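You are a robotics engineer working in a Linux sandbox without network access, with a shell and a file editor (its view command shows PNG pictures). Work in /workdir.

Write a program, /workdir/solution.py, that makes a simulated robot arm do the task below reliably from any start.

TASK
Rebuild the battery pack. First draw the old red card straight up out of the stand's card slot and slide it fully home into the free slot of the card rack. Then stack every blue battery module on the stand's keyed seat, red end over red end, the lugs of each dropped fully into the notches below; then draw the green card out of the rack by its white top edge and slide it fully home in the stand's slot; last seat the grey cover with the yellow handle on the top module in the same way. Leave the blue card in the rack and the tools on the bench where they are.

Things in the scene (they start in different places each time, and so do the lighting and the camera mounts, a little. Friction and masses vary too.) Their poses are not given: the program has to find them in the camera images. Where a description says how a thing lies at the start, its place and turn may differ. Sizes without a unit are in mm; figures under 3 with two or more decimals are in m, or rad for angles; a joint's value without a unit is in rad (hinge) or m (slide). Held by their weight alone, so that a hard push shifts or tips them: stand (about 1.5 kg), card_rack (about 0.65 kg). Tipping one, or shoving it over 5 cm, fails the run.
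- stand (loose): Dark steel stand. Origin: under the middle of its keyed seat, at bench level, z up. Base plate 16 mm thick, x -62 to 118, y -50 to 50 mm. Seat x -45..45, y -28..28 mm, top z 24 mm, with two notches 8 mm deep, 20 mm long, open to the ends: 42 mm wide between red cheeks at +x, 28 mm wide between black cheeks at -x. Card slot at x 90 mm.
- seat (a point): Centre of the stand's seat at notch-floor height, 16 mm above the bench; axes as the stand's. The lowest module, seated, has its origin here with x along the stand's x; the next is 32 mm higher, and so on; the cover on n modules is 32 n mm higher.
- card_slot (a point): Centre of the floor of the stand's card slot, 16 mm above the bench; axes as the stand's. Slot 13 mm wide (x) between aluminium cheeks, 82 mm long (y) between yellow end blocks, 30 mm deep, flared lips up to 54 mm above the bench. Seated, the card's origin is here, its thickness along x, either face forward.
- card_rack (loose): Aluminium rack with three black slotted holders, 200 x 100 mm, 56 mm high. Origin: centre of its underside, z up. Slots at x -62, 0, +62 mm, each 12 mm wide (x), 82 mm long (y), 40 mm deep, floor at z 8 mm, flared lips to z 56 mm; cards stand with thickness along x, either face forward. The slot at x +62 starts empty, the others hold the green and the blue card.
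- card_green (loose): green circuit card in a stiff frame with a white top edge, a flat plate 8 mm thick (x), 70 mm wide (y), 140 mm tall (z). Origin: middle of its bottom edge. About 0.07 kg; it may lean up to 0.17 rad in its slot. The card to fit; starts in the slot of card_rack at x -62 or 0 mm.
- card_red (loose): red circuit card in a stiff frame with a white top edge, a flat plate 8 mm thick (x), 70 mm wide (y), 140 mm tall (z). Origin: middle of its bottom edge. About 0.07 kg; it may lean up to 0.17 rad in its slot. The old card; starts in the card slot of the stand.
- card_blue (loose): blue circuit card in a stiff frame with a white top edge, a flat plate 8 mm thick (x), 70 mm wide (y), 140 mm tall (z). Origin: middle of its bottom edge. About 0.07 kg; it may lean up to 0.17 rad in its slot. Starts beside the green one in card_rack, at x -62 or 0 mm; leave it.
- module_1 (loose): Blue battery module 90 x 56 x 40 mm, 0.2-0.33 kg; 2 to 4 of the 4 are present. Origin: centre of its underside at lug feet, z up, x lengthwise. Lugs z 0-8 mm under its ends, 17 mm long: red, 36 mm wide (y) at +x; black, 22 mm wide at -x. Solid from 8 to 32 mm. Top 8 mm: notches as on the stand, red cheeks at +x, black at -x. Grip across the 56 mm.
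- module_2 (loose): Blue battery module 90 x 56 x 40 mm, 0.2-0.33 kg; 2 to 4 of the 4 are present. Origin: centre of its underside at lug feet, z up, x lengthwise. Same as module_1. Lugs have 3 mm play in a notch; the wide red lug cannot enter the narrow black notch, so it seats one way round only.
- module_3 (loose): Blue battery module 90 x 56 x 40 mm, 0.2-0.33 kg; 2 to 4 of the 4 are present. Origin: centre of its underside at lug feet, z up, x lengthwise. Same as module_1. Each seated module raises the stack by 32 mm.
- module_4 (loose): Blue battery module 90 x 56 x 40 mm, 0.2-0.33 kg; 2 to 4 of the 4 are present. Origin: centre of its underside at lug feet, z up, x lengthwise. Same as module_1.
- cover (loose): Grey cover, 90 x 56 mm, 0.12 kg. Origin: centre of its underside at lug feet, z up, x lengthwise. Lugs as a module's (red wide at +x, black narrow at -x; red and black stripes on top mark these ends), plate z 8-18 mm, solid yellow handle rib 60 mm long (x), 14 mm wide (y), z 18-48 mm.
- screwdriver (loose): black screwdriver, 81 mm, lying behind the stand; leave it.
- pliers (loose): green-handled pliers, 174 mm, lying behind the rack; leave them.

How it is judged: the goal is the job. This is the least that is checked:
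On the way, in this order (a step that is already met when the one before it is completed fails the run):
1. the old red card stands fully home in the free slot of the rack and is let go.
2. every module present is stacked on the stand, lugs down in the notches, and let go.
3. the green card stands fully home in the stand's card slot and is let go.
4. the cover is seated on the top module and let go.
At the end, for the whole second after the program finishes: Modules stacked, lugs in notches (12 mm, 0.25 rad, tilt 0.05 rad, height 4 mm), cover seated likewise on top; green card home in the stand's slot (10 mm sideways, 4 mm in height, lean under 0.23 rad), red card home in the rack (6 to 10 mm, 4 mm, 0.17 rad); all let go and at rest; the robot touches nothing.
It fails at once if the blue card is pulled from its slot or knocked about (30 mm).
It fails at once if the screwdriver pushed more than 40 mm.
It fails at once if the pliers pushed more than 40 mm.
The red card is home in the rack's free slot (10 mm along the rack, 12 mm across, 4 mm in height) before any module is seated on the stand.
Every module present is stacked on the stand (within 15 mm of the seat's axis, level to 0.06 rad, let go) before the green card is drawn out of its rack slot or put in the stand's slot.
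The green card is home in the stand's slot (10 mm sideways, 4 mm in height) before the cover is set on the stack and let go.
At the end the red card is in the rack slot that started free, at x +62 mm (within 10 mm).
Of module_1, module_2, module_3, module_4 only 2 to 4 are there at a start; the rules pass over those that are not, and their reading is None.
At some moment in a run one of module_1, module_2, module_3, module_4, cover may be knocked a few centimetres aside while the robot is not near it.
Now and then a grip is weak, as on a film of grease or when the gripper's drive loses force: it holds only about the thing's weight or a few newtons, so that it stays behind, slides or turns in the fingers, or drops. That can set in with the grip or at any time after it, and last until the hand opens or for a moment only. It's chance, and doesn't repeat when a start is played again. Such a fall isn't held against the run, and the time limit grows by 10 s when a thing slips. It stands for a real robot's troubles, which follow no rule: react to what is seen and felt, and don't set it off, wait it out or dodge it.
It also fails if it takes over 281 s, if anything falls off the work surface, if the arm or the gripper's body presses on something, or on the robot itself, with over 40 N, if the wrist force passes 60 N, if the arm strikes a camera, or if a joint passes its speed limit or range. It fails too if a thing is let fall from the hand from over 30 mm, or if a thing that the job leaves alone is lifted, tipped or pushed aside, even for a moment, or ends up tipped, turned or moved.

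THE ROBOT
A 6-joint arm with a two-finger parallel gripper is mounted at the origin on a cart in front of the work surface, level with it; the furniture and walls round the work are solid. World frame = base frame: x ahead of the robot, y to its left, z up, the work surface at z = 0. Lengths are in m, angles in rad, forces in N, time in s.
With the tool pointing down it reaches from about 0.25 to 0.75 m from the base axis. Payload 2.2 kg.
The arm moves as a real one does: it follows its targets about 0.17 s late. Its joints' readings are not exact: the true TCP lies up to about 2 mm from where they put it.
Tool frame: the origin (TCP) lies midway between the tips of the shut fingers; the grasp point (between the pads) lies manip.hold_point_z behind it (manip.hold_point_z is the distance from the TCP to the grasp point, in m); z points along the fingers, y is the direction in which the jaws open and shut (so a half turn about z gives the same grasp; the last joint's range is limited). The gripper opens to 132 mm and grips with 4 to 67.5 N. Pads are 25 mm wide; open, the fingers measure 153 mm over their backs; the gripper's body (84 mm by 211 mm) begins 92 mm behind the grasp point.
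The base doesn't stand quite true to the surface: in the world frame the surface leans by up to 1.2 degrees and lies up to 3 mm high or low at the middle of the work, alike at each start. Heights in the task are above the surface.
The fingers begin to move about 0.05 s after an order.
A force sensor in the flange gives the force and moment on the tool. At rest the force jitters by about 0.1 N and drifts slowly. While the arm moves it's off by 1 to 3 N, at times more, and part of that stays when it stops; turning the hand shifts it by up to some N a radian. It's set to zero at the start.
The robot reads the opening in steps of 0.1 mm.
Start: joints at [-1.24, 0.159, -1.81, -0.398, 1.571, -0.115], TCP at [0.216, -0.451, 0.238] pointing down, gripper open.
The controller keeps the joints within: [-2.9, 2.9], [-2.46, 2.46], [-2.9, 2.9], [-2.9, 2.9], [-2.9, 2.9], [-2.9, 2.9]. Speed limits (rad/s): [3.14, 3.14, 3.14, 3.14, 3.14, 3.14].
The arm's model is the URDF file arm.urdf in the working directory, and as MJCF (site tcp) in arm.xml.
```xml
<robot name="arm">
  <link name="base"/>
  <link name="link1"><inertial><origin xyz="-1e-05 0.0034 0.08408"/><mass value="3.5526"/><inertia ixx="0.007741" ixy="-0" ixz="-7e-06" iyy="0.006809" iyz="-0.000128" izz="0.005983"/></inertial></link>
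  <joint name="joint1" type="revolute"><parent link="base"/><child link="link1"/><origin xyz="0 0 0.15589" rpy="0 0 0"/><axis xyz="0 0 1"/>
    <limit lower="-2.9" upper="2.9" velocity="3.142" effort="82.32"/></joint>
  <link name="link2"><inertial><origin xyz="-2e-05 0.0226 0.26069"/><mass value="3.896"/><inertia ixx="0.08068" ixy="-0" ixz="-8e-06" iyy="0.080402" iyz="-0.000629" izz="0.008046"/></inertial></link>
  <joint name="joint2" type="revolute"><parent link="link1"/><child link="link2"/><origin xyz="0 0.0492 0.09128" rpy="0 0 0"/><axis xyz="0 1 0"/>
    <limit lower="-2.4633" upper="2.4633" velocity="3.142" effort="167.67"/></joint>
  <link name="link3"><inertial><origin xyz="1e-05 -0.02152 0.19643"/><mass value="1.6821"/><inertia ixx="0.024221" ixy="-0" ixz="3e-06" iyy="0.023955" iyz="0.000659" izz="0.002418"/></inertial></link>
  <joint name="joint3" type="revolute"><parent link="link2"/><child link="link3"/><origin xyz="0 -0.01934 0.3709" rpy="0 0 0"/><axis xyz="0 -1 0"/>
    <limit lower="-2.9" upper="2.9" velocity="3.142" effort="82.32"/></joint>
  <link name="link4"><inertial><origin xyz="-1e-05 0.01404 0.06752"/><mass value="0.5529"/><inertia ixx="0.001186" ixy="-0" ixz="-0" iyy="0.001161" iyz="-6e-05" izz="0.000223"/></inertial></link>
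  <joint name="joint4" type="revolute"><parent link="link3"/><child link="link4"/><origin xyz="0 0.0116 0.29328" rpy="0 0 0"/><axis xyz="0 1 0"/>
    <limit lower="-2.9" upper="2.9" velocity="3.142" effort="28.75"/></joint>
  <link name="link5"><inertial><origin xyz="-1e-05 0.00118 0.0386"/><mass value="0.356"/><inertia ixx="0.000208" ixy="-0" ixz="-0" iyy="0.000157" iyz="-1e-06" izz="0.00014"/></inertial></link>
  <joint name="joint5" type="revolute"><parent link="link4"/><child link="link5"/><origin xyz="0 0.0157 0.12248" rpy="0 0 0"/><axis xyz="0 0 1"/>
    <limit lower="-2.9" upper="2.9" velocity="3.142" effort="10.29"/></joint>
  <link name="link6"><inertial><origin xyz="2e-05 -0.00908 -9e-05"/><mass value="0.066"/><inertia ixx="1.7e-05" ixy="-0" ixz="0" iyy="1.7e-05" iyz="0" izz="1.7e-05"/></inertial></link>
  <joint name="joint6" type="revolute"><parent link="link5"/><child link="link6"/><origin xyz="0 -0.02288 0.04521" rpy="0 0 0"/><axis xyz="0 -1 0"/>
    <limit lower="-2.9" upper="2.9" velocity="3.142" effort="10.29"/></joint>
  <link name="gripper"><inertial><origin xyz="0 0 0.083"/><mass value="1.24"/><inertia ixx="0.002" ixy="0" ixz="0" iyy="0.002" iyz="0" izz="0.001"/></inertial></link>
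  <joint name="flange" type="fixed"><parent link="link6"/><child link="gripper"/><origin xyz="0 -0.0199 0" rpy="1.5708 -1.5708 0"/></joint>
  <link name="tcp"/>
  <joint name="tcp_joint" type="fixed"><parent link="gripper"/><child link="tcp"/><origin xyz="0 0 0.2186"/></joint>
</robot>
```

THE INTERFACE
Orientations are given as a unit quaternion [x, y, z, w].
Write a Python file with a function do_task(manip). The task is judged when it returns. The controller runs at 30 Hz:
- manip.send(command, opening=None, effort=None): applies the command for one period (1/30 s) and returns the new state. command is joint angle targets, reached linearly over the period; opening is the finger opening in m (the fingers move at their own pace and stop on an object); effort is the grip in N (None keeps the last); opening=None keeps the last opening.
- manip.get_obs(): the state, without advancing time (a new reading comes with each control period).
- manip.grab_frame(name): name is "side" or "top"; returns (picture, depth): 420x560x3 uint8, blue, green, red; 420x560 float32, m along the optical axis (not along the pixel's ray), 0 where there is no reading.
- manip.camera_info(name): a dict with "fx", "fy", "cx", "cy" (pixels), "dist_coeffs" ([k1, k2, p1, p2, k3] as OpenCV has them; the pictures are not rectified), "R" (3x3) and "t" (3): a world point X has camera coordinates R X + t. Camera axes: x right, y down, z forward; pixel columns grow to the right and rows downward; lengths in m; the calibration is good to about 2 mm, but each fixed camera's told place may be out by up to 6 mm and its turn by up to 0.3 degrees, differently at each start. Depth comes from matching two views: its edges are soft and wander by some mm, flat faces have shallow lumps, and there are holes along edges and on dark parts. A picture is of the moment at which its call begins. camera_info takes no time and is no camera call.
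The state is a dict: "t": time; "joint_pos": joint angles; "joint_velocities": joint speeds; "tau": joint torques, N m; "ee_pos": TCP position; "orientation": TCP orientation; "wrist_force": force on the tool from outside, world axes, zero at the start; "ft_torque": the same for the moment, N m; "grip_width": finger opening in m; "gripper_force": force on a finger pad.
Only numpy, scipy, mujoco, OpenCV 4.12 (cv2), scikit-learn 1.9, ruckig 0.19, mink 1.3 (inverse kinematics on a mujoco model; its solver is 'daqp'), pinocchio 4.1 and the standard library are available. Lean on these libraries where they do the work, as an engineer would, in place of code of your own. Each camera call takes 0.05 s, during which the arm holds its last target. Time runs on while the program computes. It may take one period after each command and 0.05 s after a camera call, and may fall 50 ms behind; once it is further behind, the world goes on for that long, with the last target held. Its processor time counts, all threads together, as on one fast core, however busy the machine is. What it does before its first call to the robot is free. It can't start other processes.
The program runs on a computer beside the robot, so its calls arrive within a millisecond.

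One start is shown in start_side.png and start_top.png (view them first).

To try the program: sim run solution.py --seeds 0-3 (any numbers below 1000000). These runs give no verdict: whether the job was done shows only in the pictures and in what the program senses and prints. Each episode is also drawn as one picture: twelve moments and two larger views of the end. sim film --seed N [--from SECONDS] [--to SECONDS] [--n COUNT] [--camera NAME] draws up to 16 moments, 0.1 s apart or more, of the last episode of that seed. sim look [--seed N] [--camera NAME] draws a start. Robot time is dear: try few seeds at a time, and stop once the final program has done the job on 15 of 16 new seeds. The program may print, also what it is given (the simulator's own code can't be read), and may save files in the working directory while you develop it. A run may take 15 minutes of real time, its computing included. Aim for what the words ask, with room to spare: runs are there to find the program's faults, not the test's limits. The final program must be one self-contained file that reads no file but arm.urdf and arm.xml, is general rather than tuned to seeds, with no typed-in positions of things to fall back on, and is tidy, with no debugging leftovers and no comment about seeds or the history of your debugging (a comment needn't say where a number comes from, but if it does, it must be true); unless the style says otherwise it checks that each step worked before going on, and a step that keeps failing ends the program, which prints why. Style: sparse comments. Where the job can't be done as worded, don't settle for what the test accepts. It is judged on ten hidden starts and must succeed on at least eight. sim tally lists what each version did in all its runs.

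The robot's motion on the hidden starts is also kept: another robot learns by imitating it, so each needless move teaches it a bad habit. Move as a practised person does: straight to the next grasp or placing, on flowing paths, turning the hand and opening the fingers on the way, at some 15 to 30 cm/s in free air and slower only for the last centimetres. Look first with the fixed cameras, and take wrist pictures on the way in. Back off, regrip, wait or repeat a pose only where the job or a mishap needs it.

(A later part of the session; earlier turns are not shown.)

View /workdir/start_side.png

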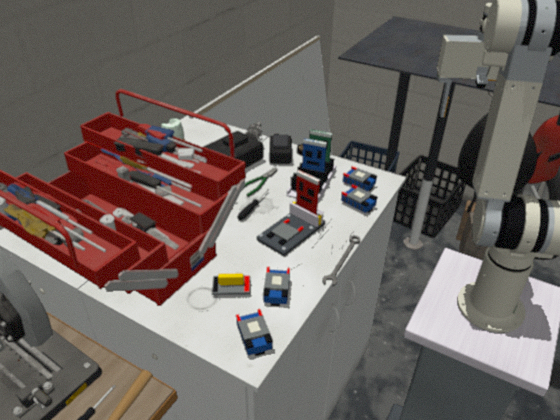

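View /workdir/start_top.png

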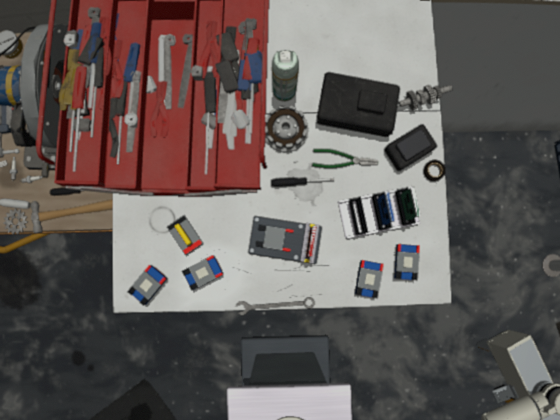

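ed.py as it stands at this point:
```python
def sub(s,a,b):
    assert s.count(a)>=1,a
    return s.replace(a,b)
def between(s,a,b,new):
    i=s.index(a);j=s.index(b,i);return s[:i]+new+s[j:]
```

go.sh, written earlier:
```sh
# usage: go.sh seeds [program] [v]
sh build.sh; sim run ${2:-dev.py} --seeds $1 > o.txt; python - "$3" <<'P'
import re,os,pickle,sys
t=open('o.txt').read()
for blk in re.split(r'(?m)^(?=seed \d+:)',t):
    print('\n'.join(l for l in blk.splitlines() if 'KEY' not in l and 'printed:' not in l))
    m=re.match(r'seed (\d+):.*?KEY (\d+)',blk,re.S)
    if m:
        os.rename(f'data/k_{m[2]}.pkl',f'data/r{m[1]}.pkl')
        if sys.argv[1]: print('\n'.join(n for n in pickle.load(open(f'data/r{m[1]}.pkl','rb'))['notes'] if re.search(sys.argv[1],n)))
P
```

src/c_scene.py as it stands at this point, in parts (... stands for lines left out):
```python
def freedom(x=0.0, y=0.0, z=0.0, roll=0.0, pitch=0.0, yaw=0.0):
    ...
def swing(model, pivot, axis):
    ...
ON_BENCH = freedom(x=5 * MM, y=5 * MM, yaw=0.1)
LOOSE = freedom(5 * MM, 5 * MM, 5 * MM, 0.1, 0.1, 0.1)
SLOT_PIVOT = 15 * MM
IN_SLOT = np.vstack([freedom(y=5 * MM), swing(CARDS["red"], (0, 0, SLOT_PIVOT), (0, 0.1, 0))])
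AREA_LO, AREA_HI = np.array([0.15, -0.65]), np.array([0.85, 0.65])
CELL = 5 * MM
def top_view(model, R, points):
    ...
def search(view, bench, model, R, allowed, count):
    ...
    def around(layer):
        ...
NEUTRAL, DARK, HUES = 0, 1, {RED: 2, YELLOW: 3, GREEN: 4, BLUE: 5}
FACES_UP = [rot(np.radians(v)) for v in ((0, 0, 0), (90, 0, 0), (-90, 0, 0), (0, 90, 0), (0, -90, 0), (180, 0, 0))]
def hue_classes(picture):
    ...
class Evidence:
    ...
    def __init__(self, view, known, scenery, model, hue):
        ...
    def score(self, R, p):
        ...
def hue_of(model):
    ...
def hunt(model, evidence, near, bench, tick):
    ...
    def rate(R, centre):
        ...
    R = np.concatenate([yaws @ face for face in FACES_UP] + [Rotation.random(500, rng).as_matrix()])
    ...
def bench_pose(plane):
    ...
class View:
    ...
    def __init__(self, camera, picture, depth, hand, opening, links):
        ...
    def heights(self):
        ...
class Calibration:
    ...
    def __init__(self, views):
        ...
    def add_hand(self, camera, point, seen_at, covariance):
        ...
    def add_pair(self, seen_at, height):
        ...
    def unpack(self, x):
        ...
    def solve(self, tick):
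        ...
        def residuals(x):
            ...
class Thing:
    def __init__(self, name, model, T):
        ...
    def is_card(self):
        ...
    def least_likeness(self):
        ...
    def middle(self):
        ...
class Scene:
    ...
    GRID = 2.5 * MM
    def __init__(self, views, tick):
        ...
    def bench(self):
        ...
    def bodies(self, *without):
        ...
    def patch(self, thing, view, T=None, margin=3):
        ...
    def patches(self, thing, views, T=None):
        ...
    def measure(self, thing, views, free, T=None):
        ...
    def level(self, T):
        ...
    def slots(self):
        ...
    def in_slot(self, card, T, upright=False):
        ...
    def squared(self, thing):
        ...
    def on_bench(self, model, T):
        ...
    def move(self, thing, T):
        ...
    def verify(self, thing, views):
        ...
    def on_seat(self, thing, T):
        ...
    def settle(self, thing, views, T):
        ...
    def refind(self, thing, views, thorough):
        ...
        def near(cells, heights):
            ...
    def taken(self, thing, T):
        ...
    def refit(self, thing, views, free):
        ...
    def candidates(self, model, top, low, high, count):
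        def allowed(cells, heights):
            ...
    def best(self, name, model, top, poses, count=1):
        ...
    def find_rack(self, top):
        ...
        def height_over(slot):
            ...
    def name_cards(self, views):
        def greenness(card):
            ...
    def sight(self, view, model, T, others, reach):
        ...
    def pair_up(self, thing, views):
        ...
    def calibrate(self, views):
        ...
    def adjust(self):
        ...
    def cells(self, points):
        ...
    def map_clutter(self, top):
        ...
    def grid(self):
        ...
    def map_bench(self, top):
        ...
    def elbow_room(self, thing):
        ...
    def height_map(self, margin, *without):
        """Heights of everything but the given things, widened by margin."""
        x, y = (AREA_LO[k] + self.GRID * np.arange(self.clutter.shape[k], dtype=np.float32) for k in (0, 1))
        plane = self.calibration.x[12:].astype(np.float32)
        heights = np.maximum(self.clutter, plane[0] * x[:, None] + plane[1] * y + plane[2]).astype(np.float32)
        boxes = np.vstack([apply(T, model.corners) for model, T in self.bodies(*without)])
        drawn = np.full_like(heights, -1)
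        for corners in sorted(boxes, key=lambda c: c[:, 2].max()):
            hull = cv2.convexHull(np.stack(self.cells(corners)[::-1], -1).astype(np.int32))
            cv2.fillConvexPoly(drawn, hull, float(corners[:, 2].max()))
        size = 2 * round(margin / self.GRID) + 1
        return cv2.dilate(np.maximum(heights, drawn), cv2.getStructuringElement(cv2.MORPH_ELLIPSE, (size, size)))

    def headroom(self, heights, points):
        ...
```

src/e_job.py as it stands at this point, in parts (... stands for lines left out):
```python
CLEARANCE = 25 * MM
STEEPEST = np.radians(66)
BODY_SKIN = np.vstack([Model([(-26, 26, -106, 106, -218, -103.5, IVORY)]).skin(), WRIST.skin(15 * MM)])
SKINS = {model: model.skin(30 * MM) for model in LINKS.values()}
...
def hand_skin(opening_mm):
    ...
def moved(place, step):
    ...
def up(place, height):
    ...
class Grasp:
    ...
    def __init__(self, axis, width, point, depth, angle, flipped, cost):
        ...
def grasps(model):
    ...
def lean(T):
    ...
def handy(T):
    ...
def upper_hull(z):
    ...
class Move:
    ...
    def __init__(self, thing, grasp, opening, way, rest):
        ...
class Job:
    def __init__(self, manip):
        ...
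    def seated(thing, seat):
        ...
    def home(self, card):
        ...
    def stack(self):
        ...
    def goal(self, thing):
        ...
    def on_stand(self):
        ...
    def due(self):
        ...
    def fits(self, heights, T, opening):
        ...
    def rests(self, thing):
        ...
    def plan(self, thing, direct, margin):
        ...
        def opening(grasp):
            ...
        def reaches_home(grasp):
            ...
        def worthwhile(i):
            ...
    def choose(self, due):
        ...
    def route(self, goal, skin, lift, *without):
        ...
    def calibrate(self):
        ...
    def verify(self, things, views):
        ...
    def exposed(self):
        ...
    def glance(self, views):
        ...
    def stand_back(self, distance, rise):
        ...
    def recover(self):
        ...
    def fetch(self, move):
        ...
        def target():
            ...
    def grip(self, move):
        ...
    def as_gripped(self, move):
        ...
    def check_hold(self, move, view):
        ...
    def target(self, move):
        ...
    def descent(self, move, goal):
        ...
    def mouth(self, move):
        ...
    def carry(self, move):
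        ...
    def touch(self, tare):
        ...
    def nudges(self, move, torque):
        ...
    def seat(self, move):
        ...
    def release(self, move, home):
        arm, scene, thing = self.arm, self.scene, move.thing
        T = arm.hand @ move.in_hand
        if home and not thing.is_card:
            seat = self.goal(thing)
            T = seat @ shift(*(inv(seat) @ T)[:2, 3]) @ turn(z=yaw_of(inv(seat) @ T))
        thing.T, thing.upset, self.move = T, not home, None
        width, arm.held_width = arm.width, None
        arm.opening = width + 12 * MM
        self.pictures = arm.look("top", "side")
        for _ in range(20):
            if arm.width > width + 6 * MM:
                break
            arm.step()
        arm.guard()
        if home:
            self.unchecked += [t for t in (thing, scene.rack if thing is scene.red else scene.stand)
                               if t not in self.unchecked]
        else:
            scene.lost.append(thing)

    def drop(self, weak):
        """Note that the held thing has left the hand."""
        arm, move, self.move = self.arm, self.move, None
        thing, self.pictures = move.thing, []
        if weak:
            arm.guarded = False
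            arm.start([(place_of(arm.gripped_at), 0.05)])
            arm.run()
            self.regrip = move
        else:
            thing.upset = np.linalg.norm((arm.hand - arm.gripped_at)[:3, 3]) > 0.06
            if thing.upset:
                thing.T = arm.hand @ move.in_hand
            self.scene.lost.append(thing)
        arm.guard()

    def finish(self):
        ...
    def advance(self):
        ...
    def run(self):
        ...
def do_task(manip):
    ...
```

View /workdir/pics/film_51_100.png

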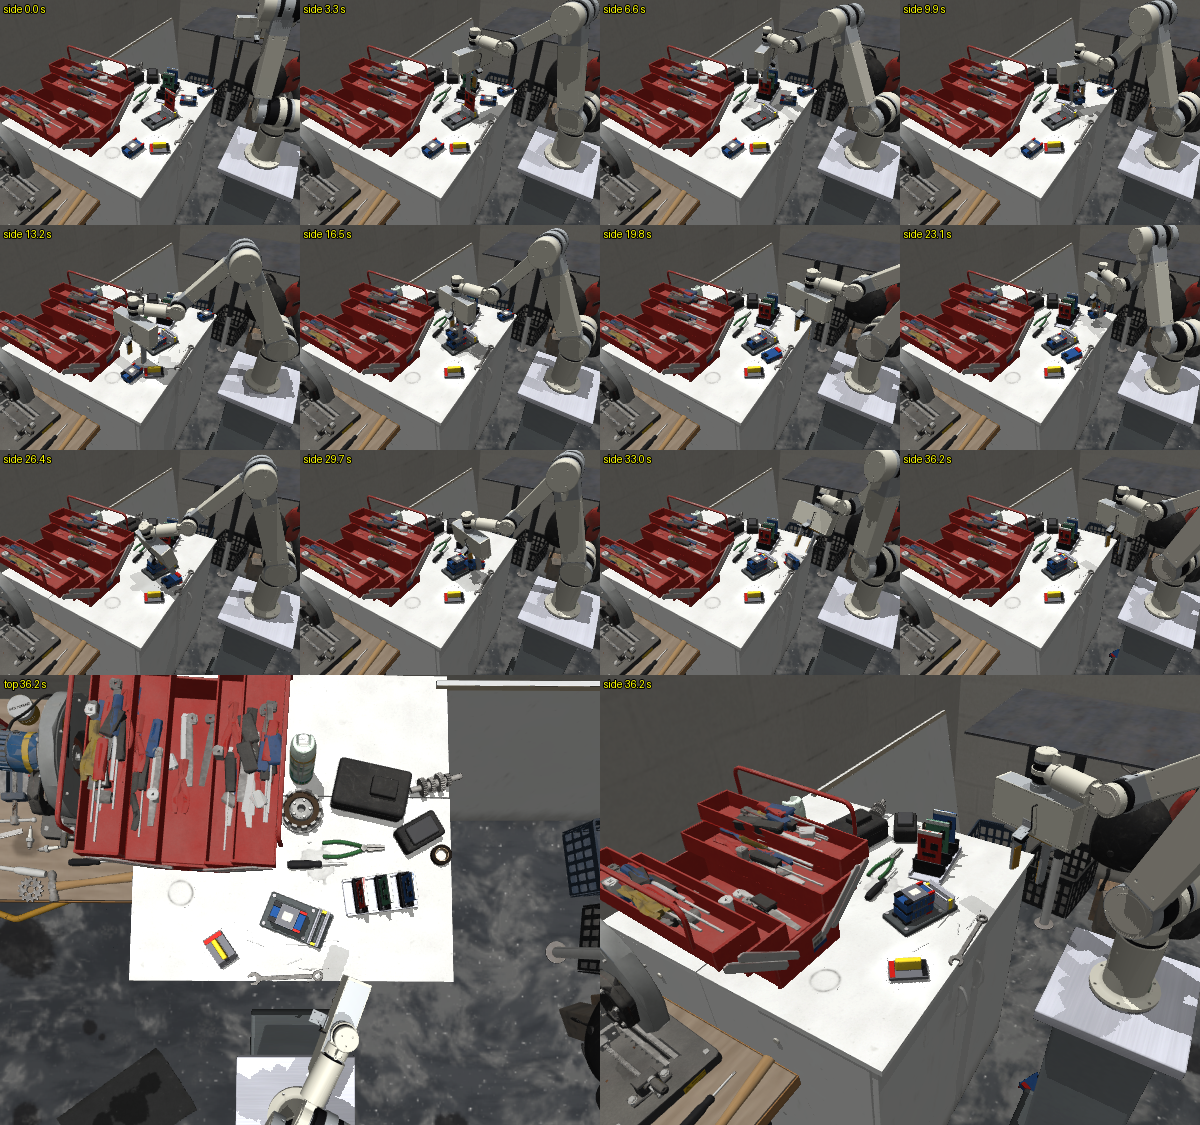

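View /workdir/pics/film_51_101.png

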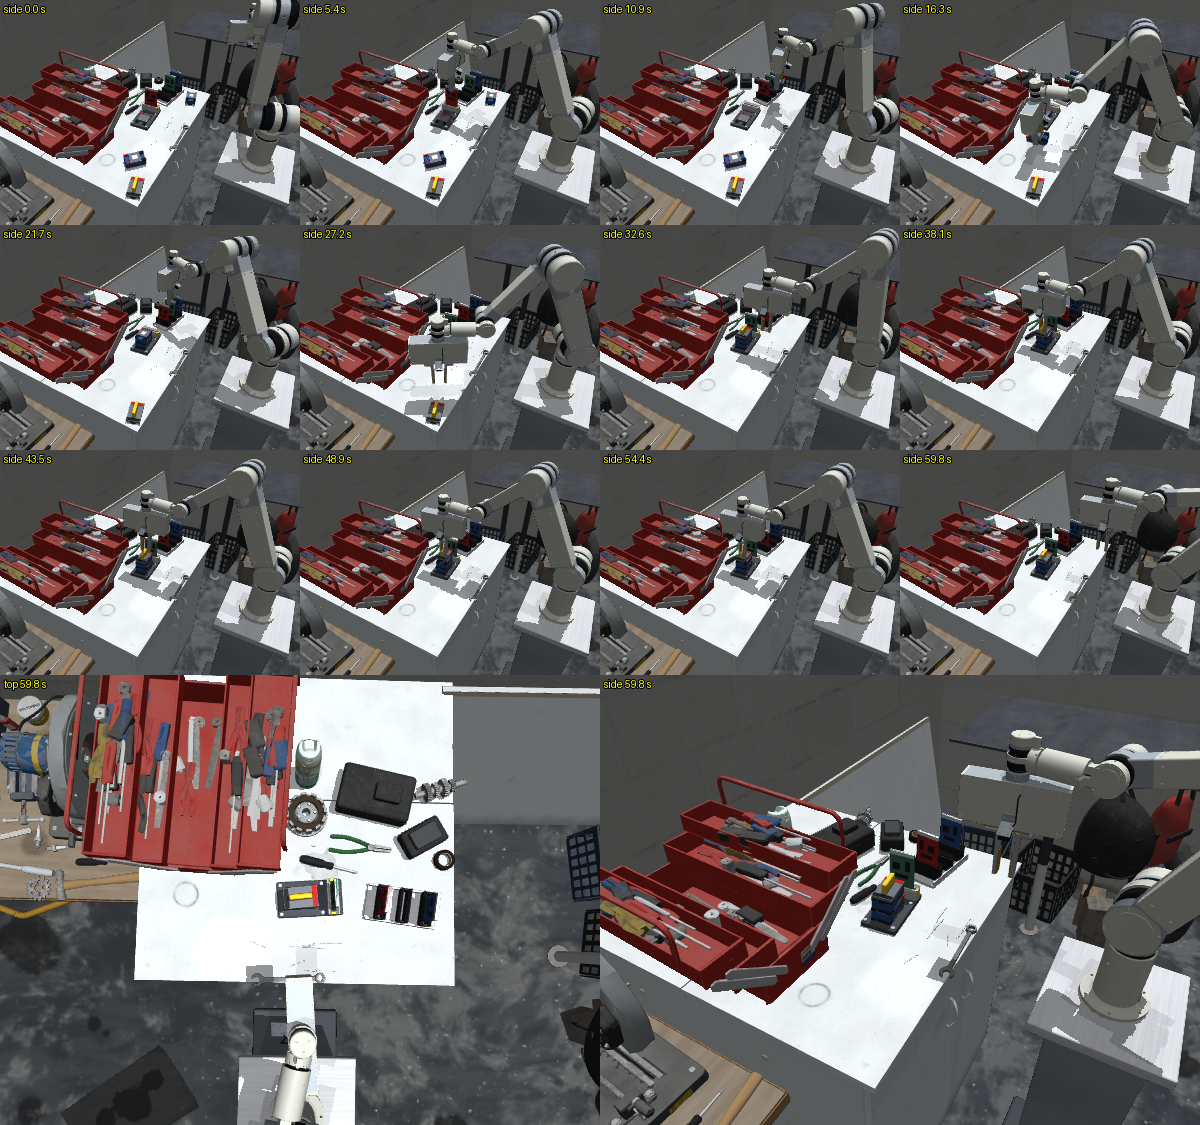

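```bash
cd /workdir && sim film --seed 100 --from 14.0 --to 18.5 --n 16 --camera side; sim film --seed 100 --from 28 --to 34 --n 16 --camera side; sim film --seed 101 --from 30 --to 58 --n 16 --camera side
```

```text
picture: /workdir/pics/part_2_100.png
picture: /workdir/pics/part_3_100.png
picture: /workdir/pics/part_4_101.png
```

View /workdir/pics/part_2_100.png

View /workdir/pics/part_3_100.png

View /workdir/pics/part_4_101.png

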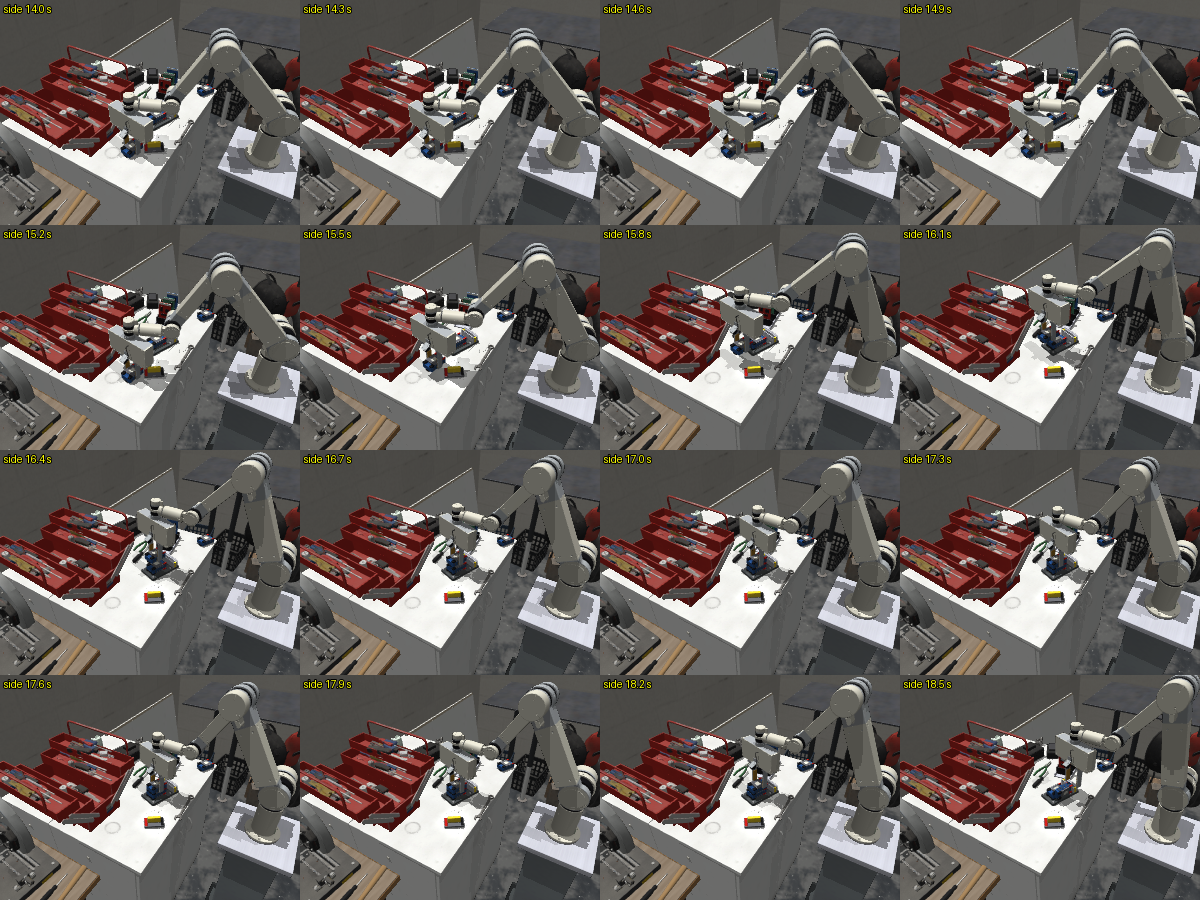

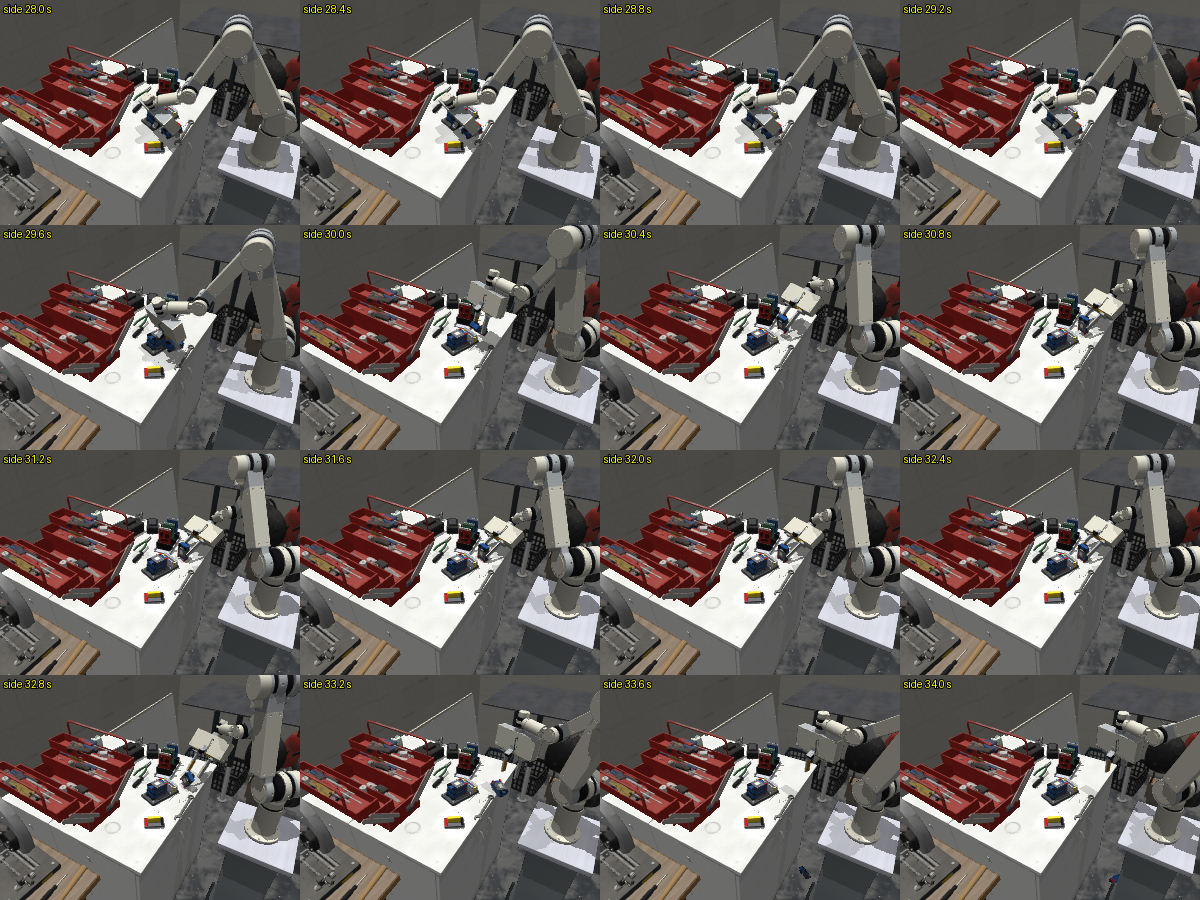

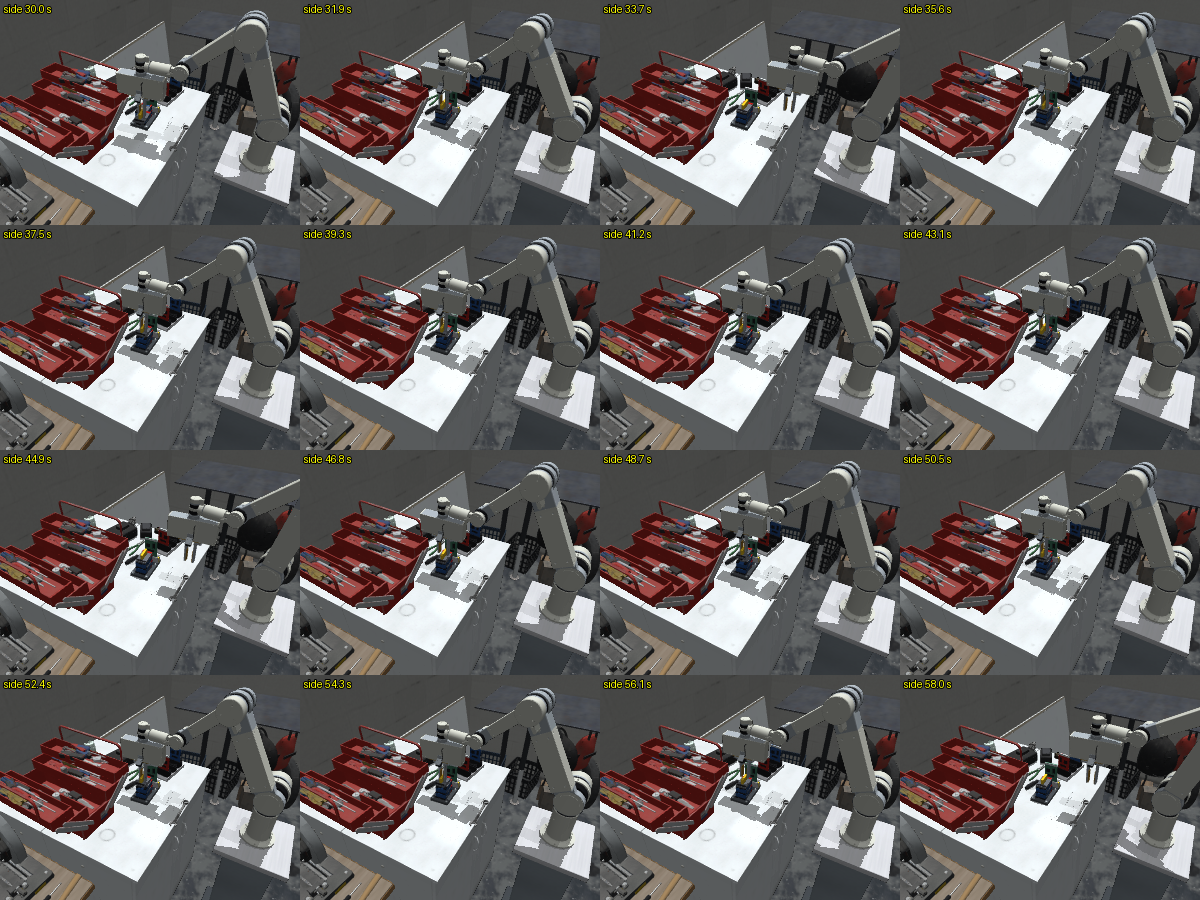

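```bash
cd /workdir && python - <<'P'
from ed import *
s=open('src/c_scene.py').read()
s=sub(s,"""        \"\"\"Heights of everything but the given things, widened by margin.\"\"\"""","""        \"\"\"Heights of everything but the given things, widened by margin; lost things count where they last were.\"\"\"""")
s=sub(s,"[apply(T, model.corners) for model, T in self.bodies(*without)]","[apply(t.T, t.model.corners) for t in self.things if t not in without]")
open('src/c_scene.py','w').write(s)
s=open('src/e_job.py').read()
s=sub(s,"""                thing.T = arm.hand @ move.in_hand
            self.scene.lost""","""                T = arm.hand @ move.in_hand
                thing.T = shift(z=-apply(T, thing.model.corners)[..., 2].min()) @ T
            self.scene.lost""")
open('src/e_job.py','w').write(s)
P
sh go.sh 100-103 dev.py '^\S+ (touch|refind|plan|inhand|hold|verify)'
```

```text

seed 100: ran (38.76 s, 2.49 s of it while the program computed)
  peaks (forces smoothed over 0.04 s; joint_speed as a share of its limit): {'wrist_N': 8.76, 'joint_speed': 0.66}
    The pack is rebuilt.
0.12 plan red card 8 0 32 [ 492.4  -57.4  131.  -364.8  -14.1    2.3] False
2.93 verify red card [ 0.4 -0.   0. ] [ 0.  -0.3 -0.1] 0.87 True [1.0, 0.76]
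4.07 hold [-0.8 -0.   1.5] [-0.1 -0.3 -0. ]
4.23 hold [-0.3  1.1  1.3] [-0.1 -0.3  0.1]
4.73 inhand [ 0.  -1.5 -2. ] [-0.8  0.   0. ] 0.92 0.92
6.53 touch red card 2.41 [ 0.3 -0.3  2.4] [ 7.4 -0.8  0.9] [-0.2 -0.2  2.4]
8.22 refind red card True [(0.9, 0.02, [584.0, -167.0, 9.0]), (0.9, 0.01, [584.0, -167.0, 9.0]), (0.89, 0.01, [585.0, -167.0, 9.0]), (0.78, 0.08, [582.0, -168.0, 9.0])]
8.22 verify stand [-0.  0. -0.] [-0.  -0.   0.1] 0.89 True [1.0]
8.22 verify cover [-0. -0.  0.] [-0.  -0.  -0.1] 0.97 True [1.0]
8.22 verify module [ 0.1 -0.2  0. ] [-0.   0.  -0.1] 0.95 True [1.0]
8.22 verify module [-0.  0. -0.] [-0.   0.   0.1] 0.96 True [1.0]
8.22 verify module [-0.   0.1  0. ] [ 0.   0.  -0.3] 0.96 True [1.0]
8.22 verify green card [-0.1 -2.7  0. ] [-0.  -0.3 -0. ] 0.91 True [0.72, 0.32]
8.22 verify blue card [-0.1 -0.  -0. ] [-0.   0.1 -0. ] 0.83 True [0.73, 0.31]
8.22 plan module 56 0 80 [ 448.4 -205.    11.   310.8  -11.9   -9.1] False
9.44 verify module [ 0.1 -0.2 -0. ] [ 0.  -0.  -0.1] 0.95 True [1.0]
10.64 hold [ 0.3 -0.2  0.8] [ 0.1 -0.  -0. ]
10.78 hold [0.3 0.  1.1] [ 0.1 -0.  -0. ]
11.89 inhand [0.7 0.  2.8] [-0.  -4.6 -0. ] 0.67 0.72
13.36 touch module 0.55 [ 0.6 -2.7  3. ] [-39.4  -3.    2.2] [-0.1  0.2  0.6]
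13.47 plan module 56 0 80 [  513.6   263.8     8.7 -1798.3    -2.1    15.2] False
13.62 verify module [-3.1  3.1  0. ] [-0.   0.   3.8] 0.96 True [1.0]
13.66 verify cover [ 5.4 -6.7 -0. ] [-0.   0.  -1.3] 0.46 True [1.0]
13.89 refind cover False [(0.97, 0.02, [438.0, 204.0, -4.0]), (0.38, 0.23, [421.0, 190.0, -5.0])]
14.09 plan module 56 0 80 [  517.    266.5     9.1 -1760.     -2.3    14.9] False
14.69 verify module [-0.1  0.1 -0. ] [-0.   0.   0.1] 0.96 True [0.94]
14.76 verify module [1.7 0.4 0. ] [-0. -0. -1.] 0.88 True [1.0]
14.86 verify stand [0. 0. 0.] [ 0.  0. -0.] 0.86 True [0.61]
15.89 hold [0.4 0.5 1. ] [-0.1  0.1  0. ]
16.09 verify module [ 1.6 -0.1  0. ] [-0.   0.  -0.1] 0.98 True [1.0]
16.09 hold [0.2 0.8 0.8] [-0.2  0.1 -0. ]
16.81 inhand [ 0.1  0.  -2.1] [ 0.  -0.1 -0. ] 0.76 0.79
18.34 touch module -0.69 [ 0.8 -1.5  2.1] [-23.5  -8.5  -0.7] [ 0.   0.1 -0.7]
18.46 plan module 56 0 80 [  402.   -355.8    10.7 -2048.8     2.2    14.8] False
20.11 verify module [-0.2  0.1 -0. ] [ 0.  -0.  -0.5] 0.96 True [0.75]
20.18 verify module [-0.9 -0.5 -0. ] [-0.   0.   0.1] 0.98 True [1.0]
20.24 verify stand [ 0.1 -0.3 -0. ] [-0.  -0.   0.2] 0.88 True [0.59]
21.31 hold [-0.1  0.6  1. ] [-0.2 -0.   0. ]
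21.44 hold [-0.4  0.5  0.8] [-0.1 -0.  -0. ]
22.73 inhand [0.4 0.  2. ] [ 0.  -0.2  0. ] 0.75 0.80
24.16 touch module 0.65 [ 0.6 -0.5  2.7] [-28.5  -1.4   2.4] [-0.   0.2  0.7]
24.27 plan green card 8 0 34 [ 593.7 -227.9  126.2  139.   -13.7   -0.8] False
25.69 verify green card [ 0.2 -0.6  0. ] [ 0.  -0.9 -0. ] 0.92 True [0.62]
25.76 verify module [ 0.4 -0.3 -0. ] [-0.   0.  -0.4] 0.98 True [1.0]
26.86 hold [-0.4  0.1  0.9] [ 0.1 -0.1  0. ]
27.09 verify stand [ 0.1 -0.3 -0. ] [-0.  -0.   0.2] 0.88 True [0.57]
27.09 hold [-0.5  0.1  0.8] [ 0.1 -0.1  0. ]
28.09 inhand [0.  4.9 0.7] [ 1.9  0.  -0. ] 0.82 0.88
29.89 touch green card 0.75 [ 0.3 -1.   3.5] [-34.2  -3.8   0.6] [-0.1  0.4  0.7]
30.01 plan cover 14 0 38 [436.7 205.   18.8 601.7  -9.6 -12.7] False
31.29 verify cover [ 0.1  0.3 -0. ] [ 0.  -0.  -0.1] 0.94 False [0.32, 1.0]
31.36 verify green card [-0.1 -2.8 -0.7] [ 0.1 -0.3 -0. ] 0.71 True [0.73]
32.42 hold [-0.6 -0.2  1. ] [ 0.  -0.2 -0.1]
32.59 hold [-0.6 -0.1  1.2] [ 0.  -0.2 -0.1]
33.84 inhand [2.7 0.  2.5] [ 0. -3. -0.] 0.89 0.86
35.41 touch cover -0.72 [ 0.7 -2.1  2.2] [-21.8  -1.4   4.6] [ 0.1  0.1 -0.7]
36.56 verify rack [1.4 0.4 0. ] [ 0.  -0.  -0.3] 0.96 True [0.68]
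36.56 verify cover [ 0.9 -1.6 -0. ] [0.  0.  0.4] 0.94 False [0.38, 0.98]
36.56 verify red card [-0.1  0.5 -0. ] [-0.   0.5 -0. ] 0.88 True [0.72, 0.32]
36.56 verify green card [ 0.  4. -0.] [ 0.  -0.3  0. ] 0.84 True [1.0, 0.56]
36.56 verify blue card [-0.1 -0.1  0. ] [-0.  -0.3 -0. ] 0.83 True [0.73]
seed 101: ran (34.75 s, 1.93 s of it while the program computed)
  peaks (forces smoothed over 0.04 s; joint_speed as a share of its limit): {'wrist_N': 5.2, 'joint_speed': 0.55}
    The pack is rebuilt.
0.12 plan red card 8 0 34 [586.8 -88.5 133.4  76.2 -19.1  -6.8] False
2.95 verify red card [-0.6  0.   0. ] [ 0.   0.7 -0.1] 0.91 True [1.0, 0.76]
4.12 hold [-0.6 -0.5  1.1] [ 0.1 -0.2 -0. ]
4.25 hold [-0.6 -1.   0.8] [ 0.2 -0.2 -0.1]
4.75 inhand [ 0.  -1.   0.3] [-1.4  0.   0. ] 0.90 0.93
6.75 touch red card -0.23 [0.8 0.2 2.4] [5.1 1.5 1.1] [-0.1 -0.3 -0.2]
6.87 plan module 90 4 114 [ 435.1 -298.2   12.8  279.5  -17.7   -9.7] False
7.82 verify module [-0.4 -0.6 -0. ] [ 0.  -0.   0.4] 0.90 False [1.0]
8.02 verify red card [-0.1  0.9  0.2] [-0.1 -0.1 -0. ] 0.86 False [0.34, 0.69]
9.02 hold [-0.3 -0.5  1. ] [ 0.1 -0.1 -0. ]
9.15 hold [-0.4 -0.5  1.2] [ 0.2 -0.1 -0. ]
10.43 inhand [-0.  -2.7  0.6] [-6.  0. -0.] 0.85 0.83
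12.00 touch module -0.47 [-0.7 -0.9  2.1] [-13.4   4.3   2.5] [ 0.1  0.6 -0.5]
12.12 plan module 56 0 80 [471.6 274.    8.7 801.  -10.4 -16.9] False
13.37 verify module [-0.1  0.3  0. ] [0.  0.  0.1] 0.93 True [0.63]
13.43 verify module [ 0.2 -0.9 -0. ] [ 0.  -0.  -0.3] 0.98 True [0.78]
13.53 verify stand [ 0.3 -0.   0. ] [-0.   0.   0.1] 0.86 True [0.54]
14.57 hold [-0.7 -0.2  1. ] [ 0.1 -0.2 -0. ]
14.73 hold [-0.3 -0.1  0.8] [ 0.1 -0.2  0. ]
15.92 inhand [-2.7  0.   2.4] [0.  3.1 0. ] 0.75 0.85
17.52 touch module -1.28 [-0.5 -0.4  4.3] [-56.2   6.8   7.3] [ 0.1  0.3 -1.3]
17.63 plan green card 8 0 32 [ 566.9 -280.4  125.7 -123.6  -19.9    2.9] False
18.92 verify green card [-0.2 -1.8  0. ] [-0.  -0.1 -0.1] 0.93 True [0.69, 0.41]
19.02 verify module [ 0.6 -0.1  0. ] [ 0.  -0.   0.8] 0.92 True [1.0]
20.05 hold [-0.4  0.1  0.9] [ 0.1 -0.1 -0. ]
20.28 verify module [ 0.9 -0.1 -0. ] [-0.   0.   0.4] 0.99 True [1.0]
20.35 verify stand [ 0.2 -0.1 -0. ] [-0.   0.   0.2] 0.85 True [0.58]
20.35 hold [-0.4  0.1  0.9] [ 0.1 -0.1  0. ]
21.28 inhand [0.  3.6 0.6] [ 1.8  0.  -0. ] 0.87 0.87
23.15 touch green card 0.15 [ 0.  -0.4  3.5] [-15.5   2.8   2.2] [0.2 0.6 0.1]
23.27 plan cover 14 0 38 [  399.3   389.5    16.7 -1255.2    -9.9    17.3] False
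25.35 verify cover [ 0.4 -0.   0. ] [-0.  -0.  -0.1] 0.98 True [0.56]
25.42 verify rack [0.7 0.2 0. ] [ 0.  -0.  -0.6] 0.89 True [0.67]
25.48 verify green card [ 0.5  0.5 -0.1] [ 0.2 -1.3 -0. ] 0.89 True [1.0]
26.52 hold [0.2 0.6 0.9] [-0.1  0.1 -0. ]
26.68 hold [-0.3  0.6  0.4] [-0.1 -0.  -0. ]
28.00 inhand [ 3.4  0.  -1.1] [-0.   0.2  0. ] 0.82 0.86
29.73 touch cover -1.98 [ 0.   0.1 -2. ]
31.45 refind cover True [(0.98, 0.02, [576.0, 0.0, 80.0]), (0.98, 0.02, [576.0, 0.0, 80.0])]
31.45 verify rack [0.3 0.1 0. ] [-0.   0.   0.1] 0.89 True [0.67]
31.45 verify red card [-0.1  0.9  0. ] [ 0.   0.6 -0. ] 0.91 True [0.72, 0.55]
31.45 verify green card [ 0.   1.2 -0. ] [0.  0.1 0. ] 0.88 True [0.94, 0.6]
31.45 verify blue card [ 0.3 -0.4  0. ] [-0.  -0.3 -0.1] 0.88 True [0.73]
32.79 verify rack [0.3 0.1 0. ] [0.  0.  0.1] 0.89 True [0.67]
32.79 verify cover [-0.  -0.1 -0. ] [-0.   0.   0.1] 0.98 True [1.0]
32.79 verify red card [-0.   0.1 -0. ] [ 0.   0.3 -0. ] 0.90 True [0.72, 0.68]
32.79 verify green card [ 0.  -0.2  0. ] [ 0.  -0.3 -0. ] 0.86 True [0.94, 0.61]
32.79 verify blue card [0.2 1.2 0. ] [ 0.   0.3 -0.1] 0.85 True [0.73, 0.64]
seed 102: ran (33.61 s, 1.59 s of it while the program computed)
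  peaks (forces smoothed over 0.04 s; joint_speed as a share of its limit): {'wrist_N': 5.93, 'joint_speed': 0.57}
    The pack is rebuilt.
0.12 plan red card 8 0 32 [ 522.5  -77.7  133.4 -162.1  -14.     6.9] False
2.92 verify red card [0.5 0.2 0. ] [ 0.  -0.3 -0.1] 0.93 True [1.0, 0.76]
4.05 hold [-0.8 -0.3  1.6] [ 0.1 -0.3 -0. ]
4.22 hold [-0.7  0.   1.8] [ 0.  -0.3 -0. ]
4.72 inhand [0.  1.3 0.3] [ 0.7 -0.   0. ] 0.94 0.94
6.75 touch red card -0.27 [-0.8  0.7  3.5] [26.8 -6.4 -1. ] [-0.3 -0.5 -0.3]
6.87 plan module 56 0 80 [501.1 302.7  10.7  14.9 -14.3  -2.5] False
8.92 verify module [-0.2 -0.1  0. ] [ 0.  -0.   0.1] 0.96 True [0.56]
9.12 verify red card [-0.4  4.   0.3] [-0.2  0.5 -0. ] 0.77 True [0.77]
9.22 verify rack [0.4 0.3 0. ] [-0.   0.  -0.1] 0.87 True [0.5]
10.12 hold [-0.8  0.1  1.1] [-0.  -0.2 -0. ]
10.28 hold [-0.8 -0.3  0.9] [-0.  -0.2 -0. ]
11.37 inhand [ 1.1 -0.   6.5] [-0.  -9.7 -0. ] 0.72 0.81
12.87 touch module -0.27 [-0.2 -1.5  2.8] [-36.6   6.6   0.9] [ 0.   0.3 -0.3]
12.98 plan module 56 0 80 [  406.4   363.5     8.9 -1075.3    -9.     11.6] False
14.67 verify module [-0.1  0.1 -0. ] [ 0.  -0.  -0.2] 0.97 True [0.8]
14.70 verify module [-3.5  3.3 -0. ] [-0.  -0.  -0.1] 0.98 True [1.0]
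14.77 verify stand [-0.3  0.   0. ] [-0. -0. -0.] 0.89 True [0.61]
15.83 hold [-0.6  0.7  1. ] [-0.1  0.  -0.1]
16.00 hold [-0.9  0.6  0.9] [-0.1 -0.  -0.1]
17.15 inhand [ 1.3  0.  -3.4] [-0.   4.9 -0. ] 0.82 0.85
18.72 touch module -0.54 [-0.2 -2.   3.8] [-50.   -7.3  -1. ] [ 0.   0.1 -0.5]
18.83 plan green card 8 0 32 [ 602.5 -319.5  126.4  -24.4  -14.6   -5.3] False
20.32 verify green card [-0.1 -1.1  0. ] [ 0.   0.4 -0.1] 0.94 True [0.72, 0.25]
20.38 verify module [-1.2 -0.5 -0. ] [-0.   0.  -0.3] 0.98 True [1.0]
20.45 verify stand [-0.2  0.1  0. ] [ 0.  -0.  -0.1] 0.88 True [0.59]
21.45 hold [-0.4  0.1  0.9] [ 0.  -0.1  0. ]
21.58 hold [-0.4  0.3  1.3] [ 0.1 -0.1  0. ]
22.88 inhand [0.  1.6 0.2] [0.2 0.  0. ] 0.88 0.89
24.75 touch green card 0.12 [ 0.2 -1.3  4.4] [-37.2   3.   -0.1] [0.  0.6 0.1]
24.87 plan cover 14 0 38 [ 449.7 -371.4   20.9 -627.9  -13.1    7.1] False
26.22 verify cover [0.6 0.9 0. ] [ 0.   0.  -1.5] 0.94 False [1.0]
26.28 verify green card [ 0.   1.9 -0.1] [ 0.2  0.  -0. ] 0.93 True [1.0, 0.76]
27.38 hold [-0.7  0.3  1. ] [ 0.  -0.2  0. ]
27.55 hold [-0.6  0.4  1.1] [ 0.  -0.2  0. ]
29.00 inhand [0.4 0.  0.4] [0.  2.1 0. ] 0.86 0.87
30.53 touch cover -0.41 [ 1.  -0.8  1.7] [-17.7  -9.1   0.9] [-0.1  0.1 -0.4]
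31.68 verify rack [1.6 0.2 0. ] [ 0.   0.  -0.3] 0.91 True [0.66]
31.68 verify cover [ 2.  -2.6 -0. ] [-0.  -0.  -1.8] 0.94 False [1.0]
31.68 verify red card [0.  0.1 0. ] [0.  0.1 0. ] 0.86 True [0.71]
31.68 verify green card [ 0.  -0.3 -0. ] [ 0.  -0.1  0. ] 0.85 True [1.0, 0.35]
31.68 verify blue card [-0.1 -2.6 -0. ] [-0.   0.4 -0.1] 0.94 True [0.75]
seed 103: ran (44.39 s, 1.81 s of it while the program computed)
  peaks (forces smoothed over 0.04 s; joint_speed as a share of its limit): {'wrist_N': 11.74, 'joint_speed': 0.69}
    The pack is rebuilt.
seed 100 drawn, picture: /workdir/pics/film_55_100.png
seed 101 drawn, picture: /workdir/pics/film_55_101.png
seed 102 drawn, picture: /workdir/pics/film_55_102.png
seed 103 drawn, picture: /workdir/pics/film_55_103.png
4 run
0.12 plan red card 8 0 34 [548.8 -88.7 130.5 291.5 -14.4  -0.5] False
3.00 verify red card [-0.4  0.1 -0. ] [ 0.   0.4 -0.1] 0.93 True [1.0, 0.77]
4.17 hold [-0.6 -0.6  1.3] [ 0.2 -0.2 -0. ]
4.30 hold [-0.3 -0.8  1.6] [ 0.2 -0.2 -0. ]
4.90 inhand [-0.  -0.8  1.2] [-0.9 -0.   0. ] 0.95 0.95
6.93 touch red card -0.18 [-0.4 -0.3  2. ] [17.1 -3.2 -0.5] [-0.2 -0.3 -0.2]
7.05 plan module 56 0 80 [ 470.5 -184.3    8.8 1060.6   -5.5  -15.6] False
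7.20 verify module [ 0.  -0.3  0. ] [ 0.   0.  -0.5] 0.78 False [1.0]
8.07 verify module [ 0.5 -0.5 -0. ] [ 0.   0.  -0.8] 0.89 False [0.37, 1.0]
8.27 verify red card [-0.3  2.   0.2] [-0.1  0.3  0. ] 0.93 False [0.36, 0.68]
9.27 hold [-0.1 -0.7  1. ] [ 0.2 -0.1 -0.1]
9.43 hold [-0.  -0.7  0.8] [ 0.2 -0.1 -0.1]
9.98 inhand [-1.2  0.   0.8] [-0.  -0.3  0. ] 0.80 0.78
11.52 touch module -0.09 [-0.3 -1.3  3.4] [-27.5  13.4   4.7] [ 0.1  0.3 -0.1]
11.63 plan module 56 0 80 [420.1 182.7   7.1 511.2 -13.  -10.8] False
12.62 verify module [ 0.  -0.1  0. ] [ 0.  -0.  -0.3] 0.96 True [1.0]
12.68 verify module [ 0.4 -0.3  0. ] [ 0.  -0.   0.9] 0.92 True [0.56]
13.82 hold [-0.5 -0.1  1.1] [ 0.  -0.2  0.1]
14.05 verify module [ 0.2  0.  -0. ] [-0.  -0.  -0.3] 0.98 True [1.0]
14.15 verify stand [-0.1 -0.1 -0. ] [0. 0. 0.] 0.92 True [0.61]
14.15 hold [-0.3 -0.2  0.8] [ 0.1 -0.1  0.1]
14.53 inhand [ 0.7 -0.   2.5] [-0.  -2.9  0. ] 0.82 0.82
16.13 touch module -0.58 [-0.1 -2.6  6. ] [-47.6  13.5   3.2] [ 0.3  0.6 -0.6]
16.25 plan module 56 0 80 [ 492.5  296.1    8.3 -109.2  -16.9   -0.8] False
17.60 verify module [ 0.1 -0.2  0. ] [ 0.  -0.  -0.2] 0.96 True [0.84]
17.70 verify module [-1.1  0.   0. ] [ 0.  -0.  -0.4] 0.98 True [1.0]
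17.80 verify stand [-0.2  0.2 -0. ] [ 0.  -0.  -0.3] 0.89 True [0.59]
18.80 hold [-0.8 -0.3  0.9] [-0.  -0.1 -0. ]
18.97 hold [-0.8 -0.5  0.9] [-0.  -0.1 -0. ]
19.88 inhand [1.9 0.  2.3] [-0.  -4.9  0. ] 0.76 0.81
21.45 touch module -0.33 [ 0.8 -2.   4.3] [-36.2   6.4   0.6] [ 0.1  0.3 -0.3]
21.57 plan module 56 0 80 [ 423.4 -313.8    8.8  708.4  -11.   -12.8] False
22.98 verify module [ 0.1  0.1 -0. ] [-0.   0.   0.1] 0.96 True [0.9]
23.08 verify module [-0.9 -0.   0. ] [0.  0.  0.5] 0.98 True [1.0]
23.15 verify stand [-0.1 -0.1 -0. ] [-0.  0.  0.] 0.90 True [0.57]
24.18 hold [ 0.1 -0.6  1. ] [ 0.2 -0.   0. ]
24.35 hold [ 0.  -0.4  0.7] [ 0.1 -0.   0. ]
25.40 inhand [-0.2  0.   2.1] [-0.  -2.3  0. ] 0.77 0.78
26.50 touch module 7.37 [-1.  -2.6  5.1] [-50.5   7.9  -2.2] [0.8 0.3 7.4]
27.90 touch module 7.27 [-1.5 -2.   5.3] [-43.4  14.6   0.7] [-2.4  1.2  7.3]
29.73 touch module -0.01 [-0.4 -1.8  4.4] [-39.7  27.    6.2] [ 3.2  0.6 -0. ]
29.85 plan green card 8 0 34 [ 599.7 -376.3  125.3   18.4  -16.8    1.5] False
31.40 verify green card [ 0.8  1.2 -0. ] [ 0.  -1.1  0.1] 0.93 True [0.58]
31.47 verify module [ 0.5  0.  -0. ] [ 0.  -0.  -0.7] 0.98 True [1.0]
31.57 verify stand [-0.2 -0.1  0. ] [0. 0. 0.] 0.89 True [0.53]
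32.60 hold [-0.5  0.1  0.9] [ 0.1 -0.1  0.1]
32.73 hold [-0.5  0.2  0.9] [ 0.1 -0.1  0.1]
34.17 inhand [0.  2.5 0.6] [ 1.2  0.  -0. ] 0.87 0.89
35.97 touch green card 0.38 [-0.1 -0.7  2.4] [-6.2  4.2  1.8] [0.2 0.3 0.4]
36.08 plan cover 14 0 38 [ 563.2  216.7   23.1 1752.3  267.8  -16.5] False
37.50 verify cover [-0.6 -0.7  0. ] [-0.   0.   0.9] 0.93 False [1.0]
37.57 verify rack [1.  0.2 0. ] [ 0.   0.  -0.4] 0.96 True [0.63]
37.67 verify green card [ 0.4 -0.7 -0.4] [ 0.1 -1.  -0. ] 0.92 True [1.0, 0.31]
38.70 hold [-0.9 -0.3  1.3] [ 0.2 -0.   0.1]
38.87 hold [-0.7 -0.3  1.1] [ 0.2 -0.   0.1]
39.65 inhand [ 3.4  0.  -2. ] [0. 2. 0.] 0.74 0.80
41.15 touch cover 0.22 [ 0.4 -1.   2.4] [-27.2 -11.7  -6.1] [0.  0.1 0.2]
42.30 verify rack [0.2 0.  0. ] [ 0.  0. -0.] 0.97 True [0.63]
42.30 verify cover [-0.  -1.2  0. ] [ 0.  -0.   1.7] 0.93 False [0.36, 1.0]
42.30 verify red card [-0.  -0.2 -0. ] [-0.   0.1 -0. ] 0.91 True [0.73, 0.41]
42.30 verify green card [ 0.1 -0.1 -0. ] [-0.  -0.2  0. ] 0.81 True [1.0]
42.30 verify blue card [ 0.5 -2.3  0. ] [ 0.  -0.9  0.1] 0.90 True [0.74]
```

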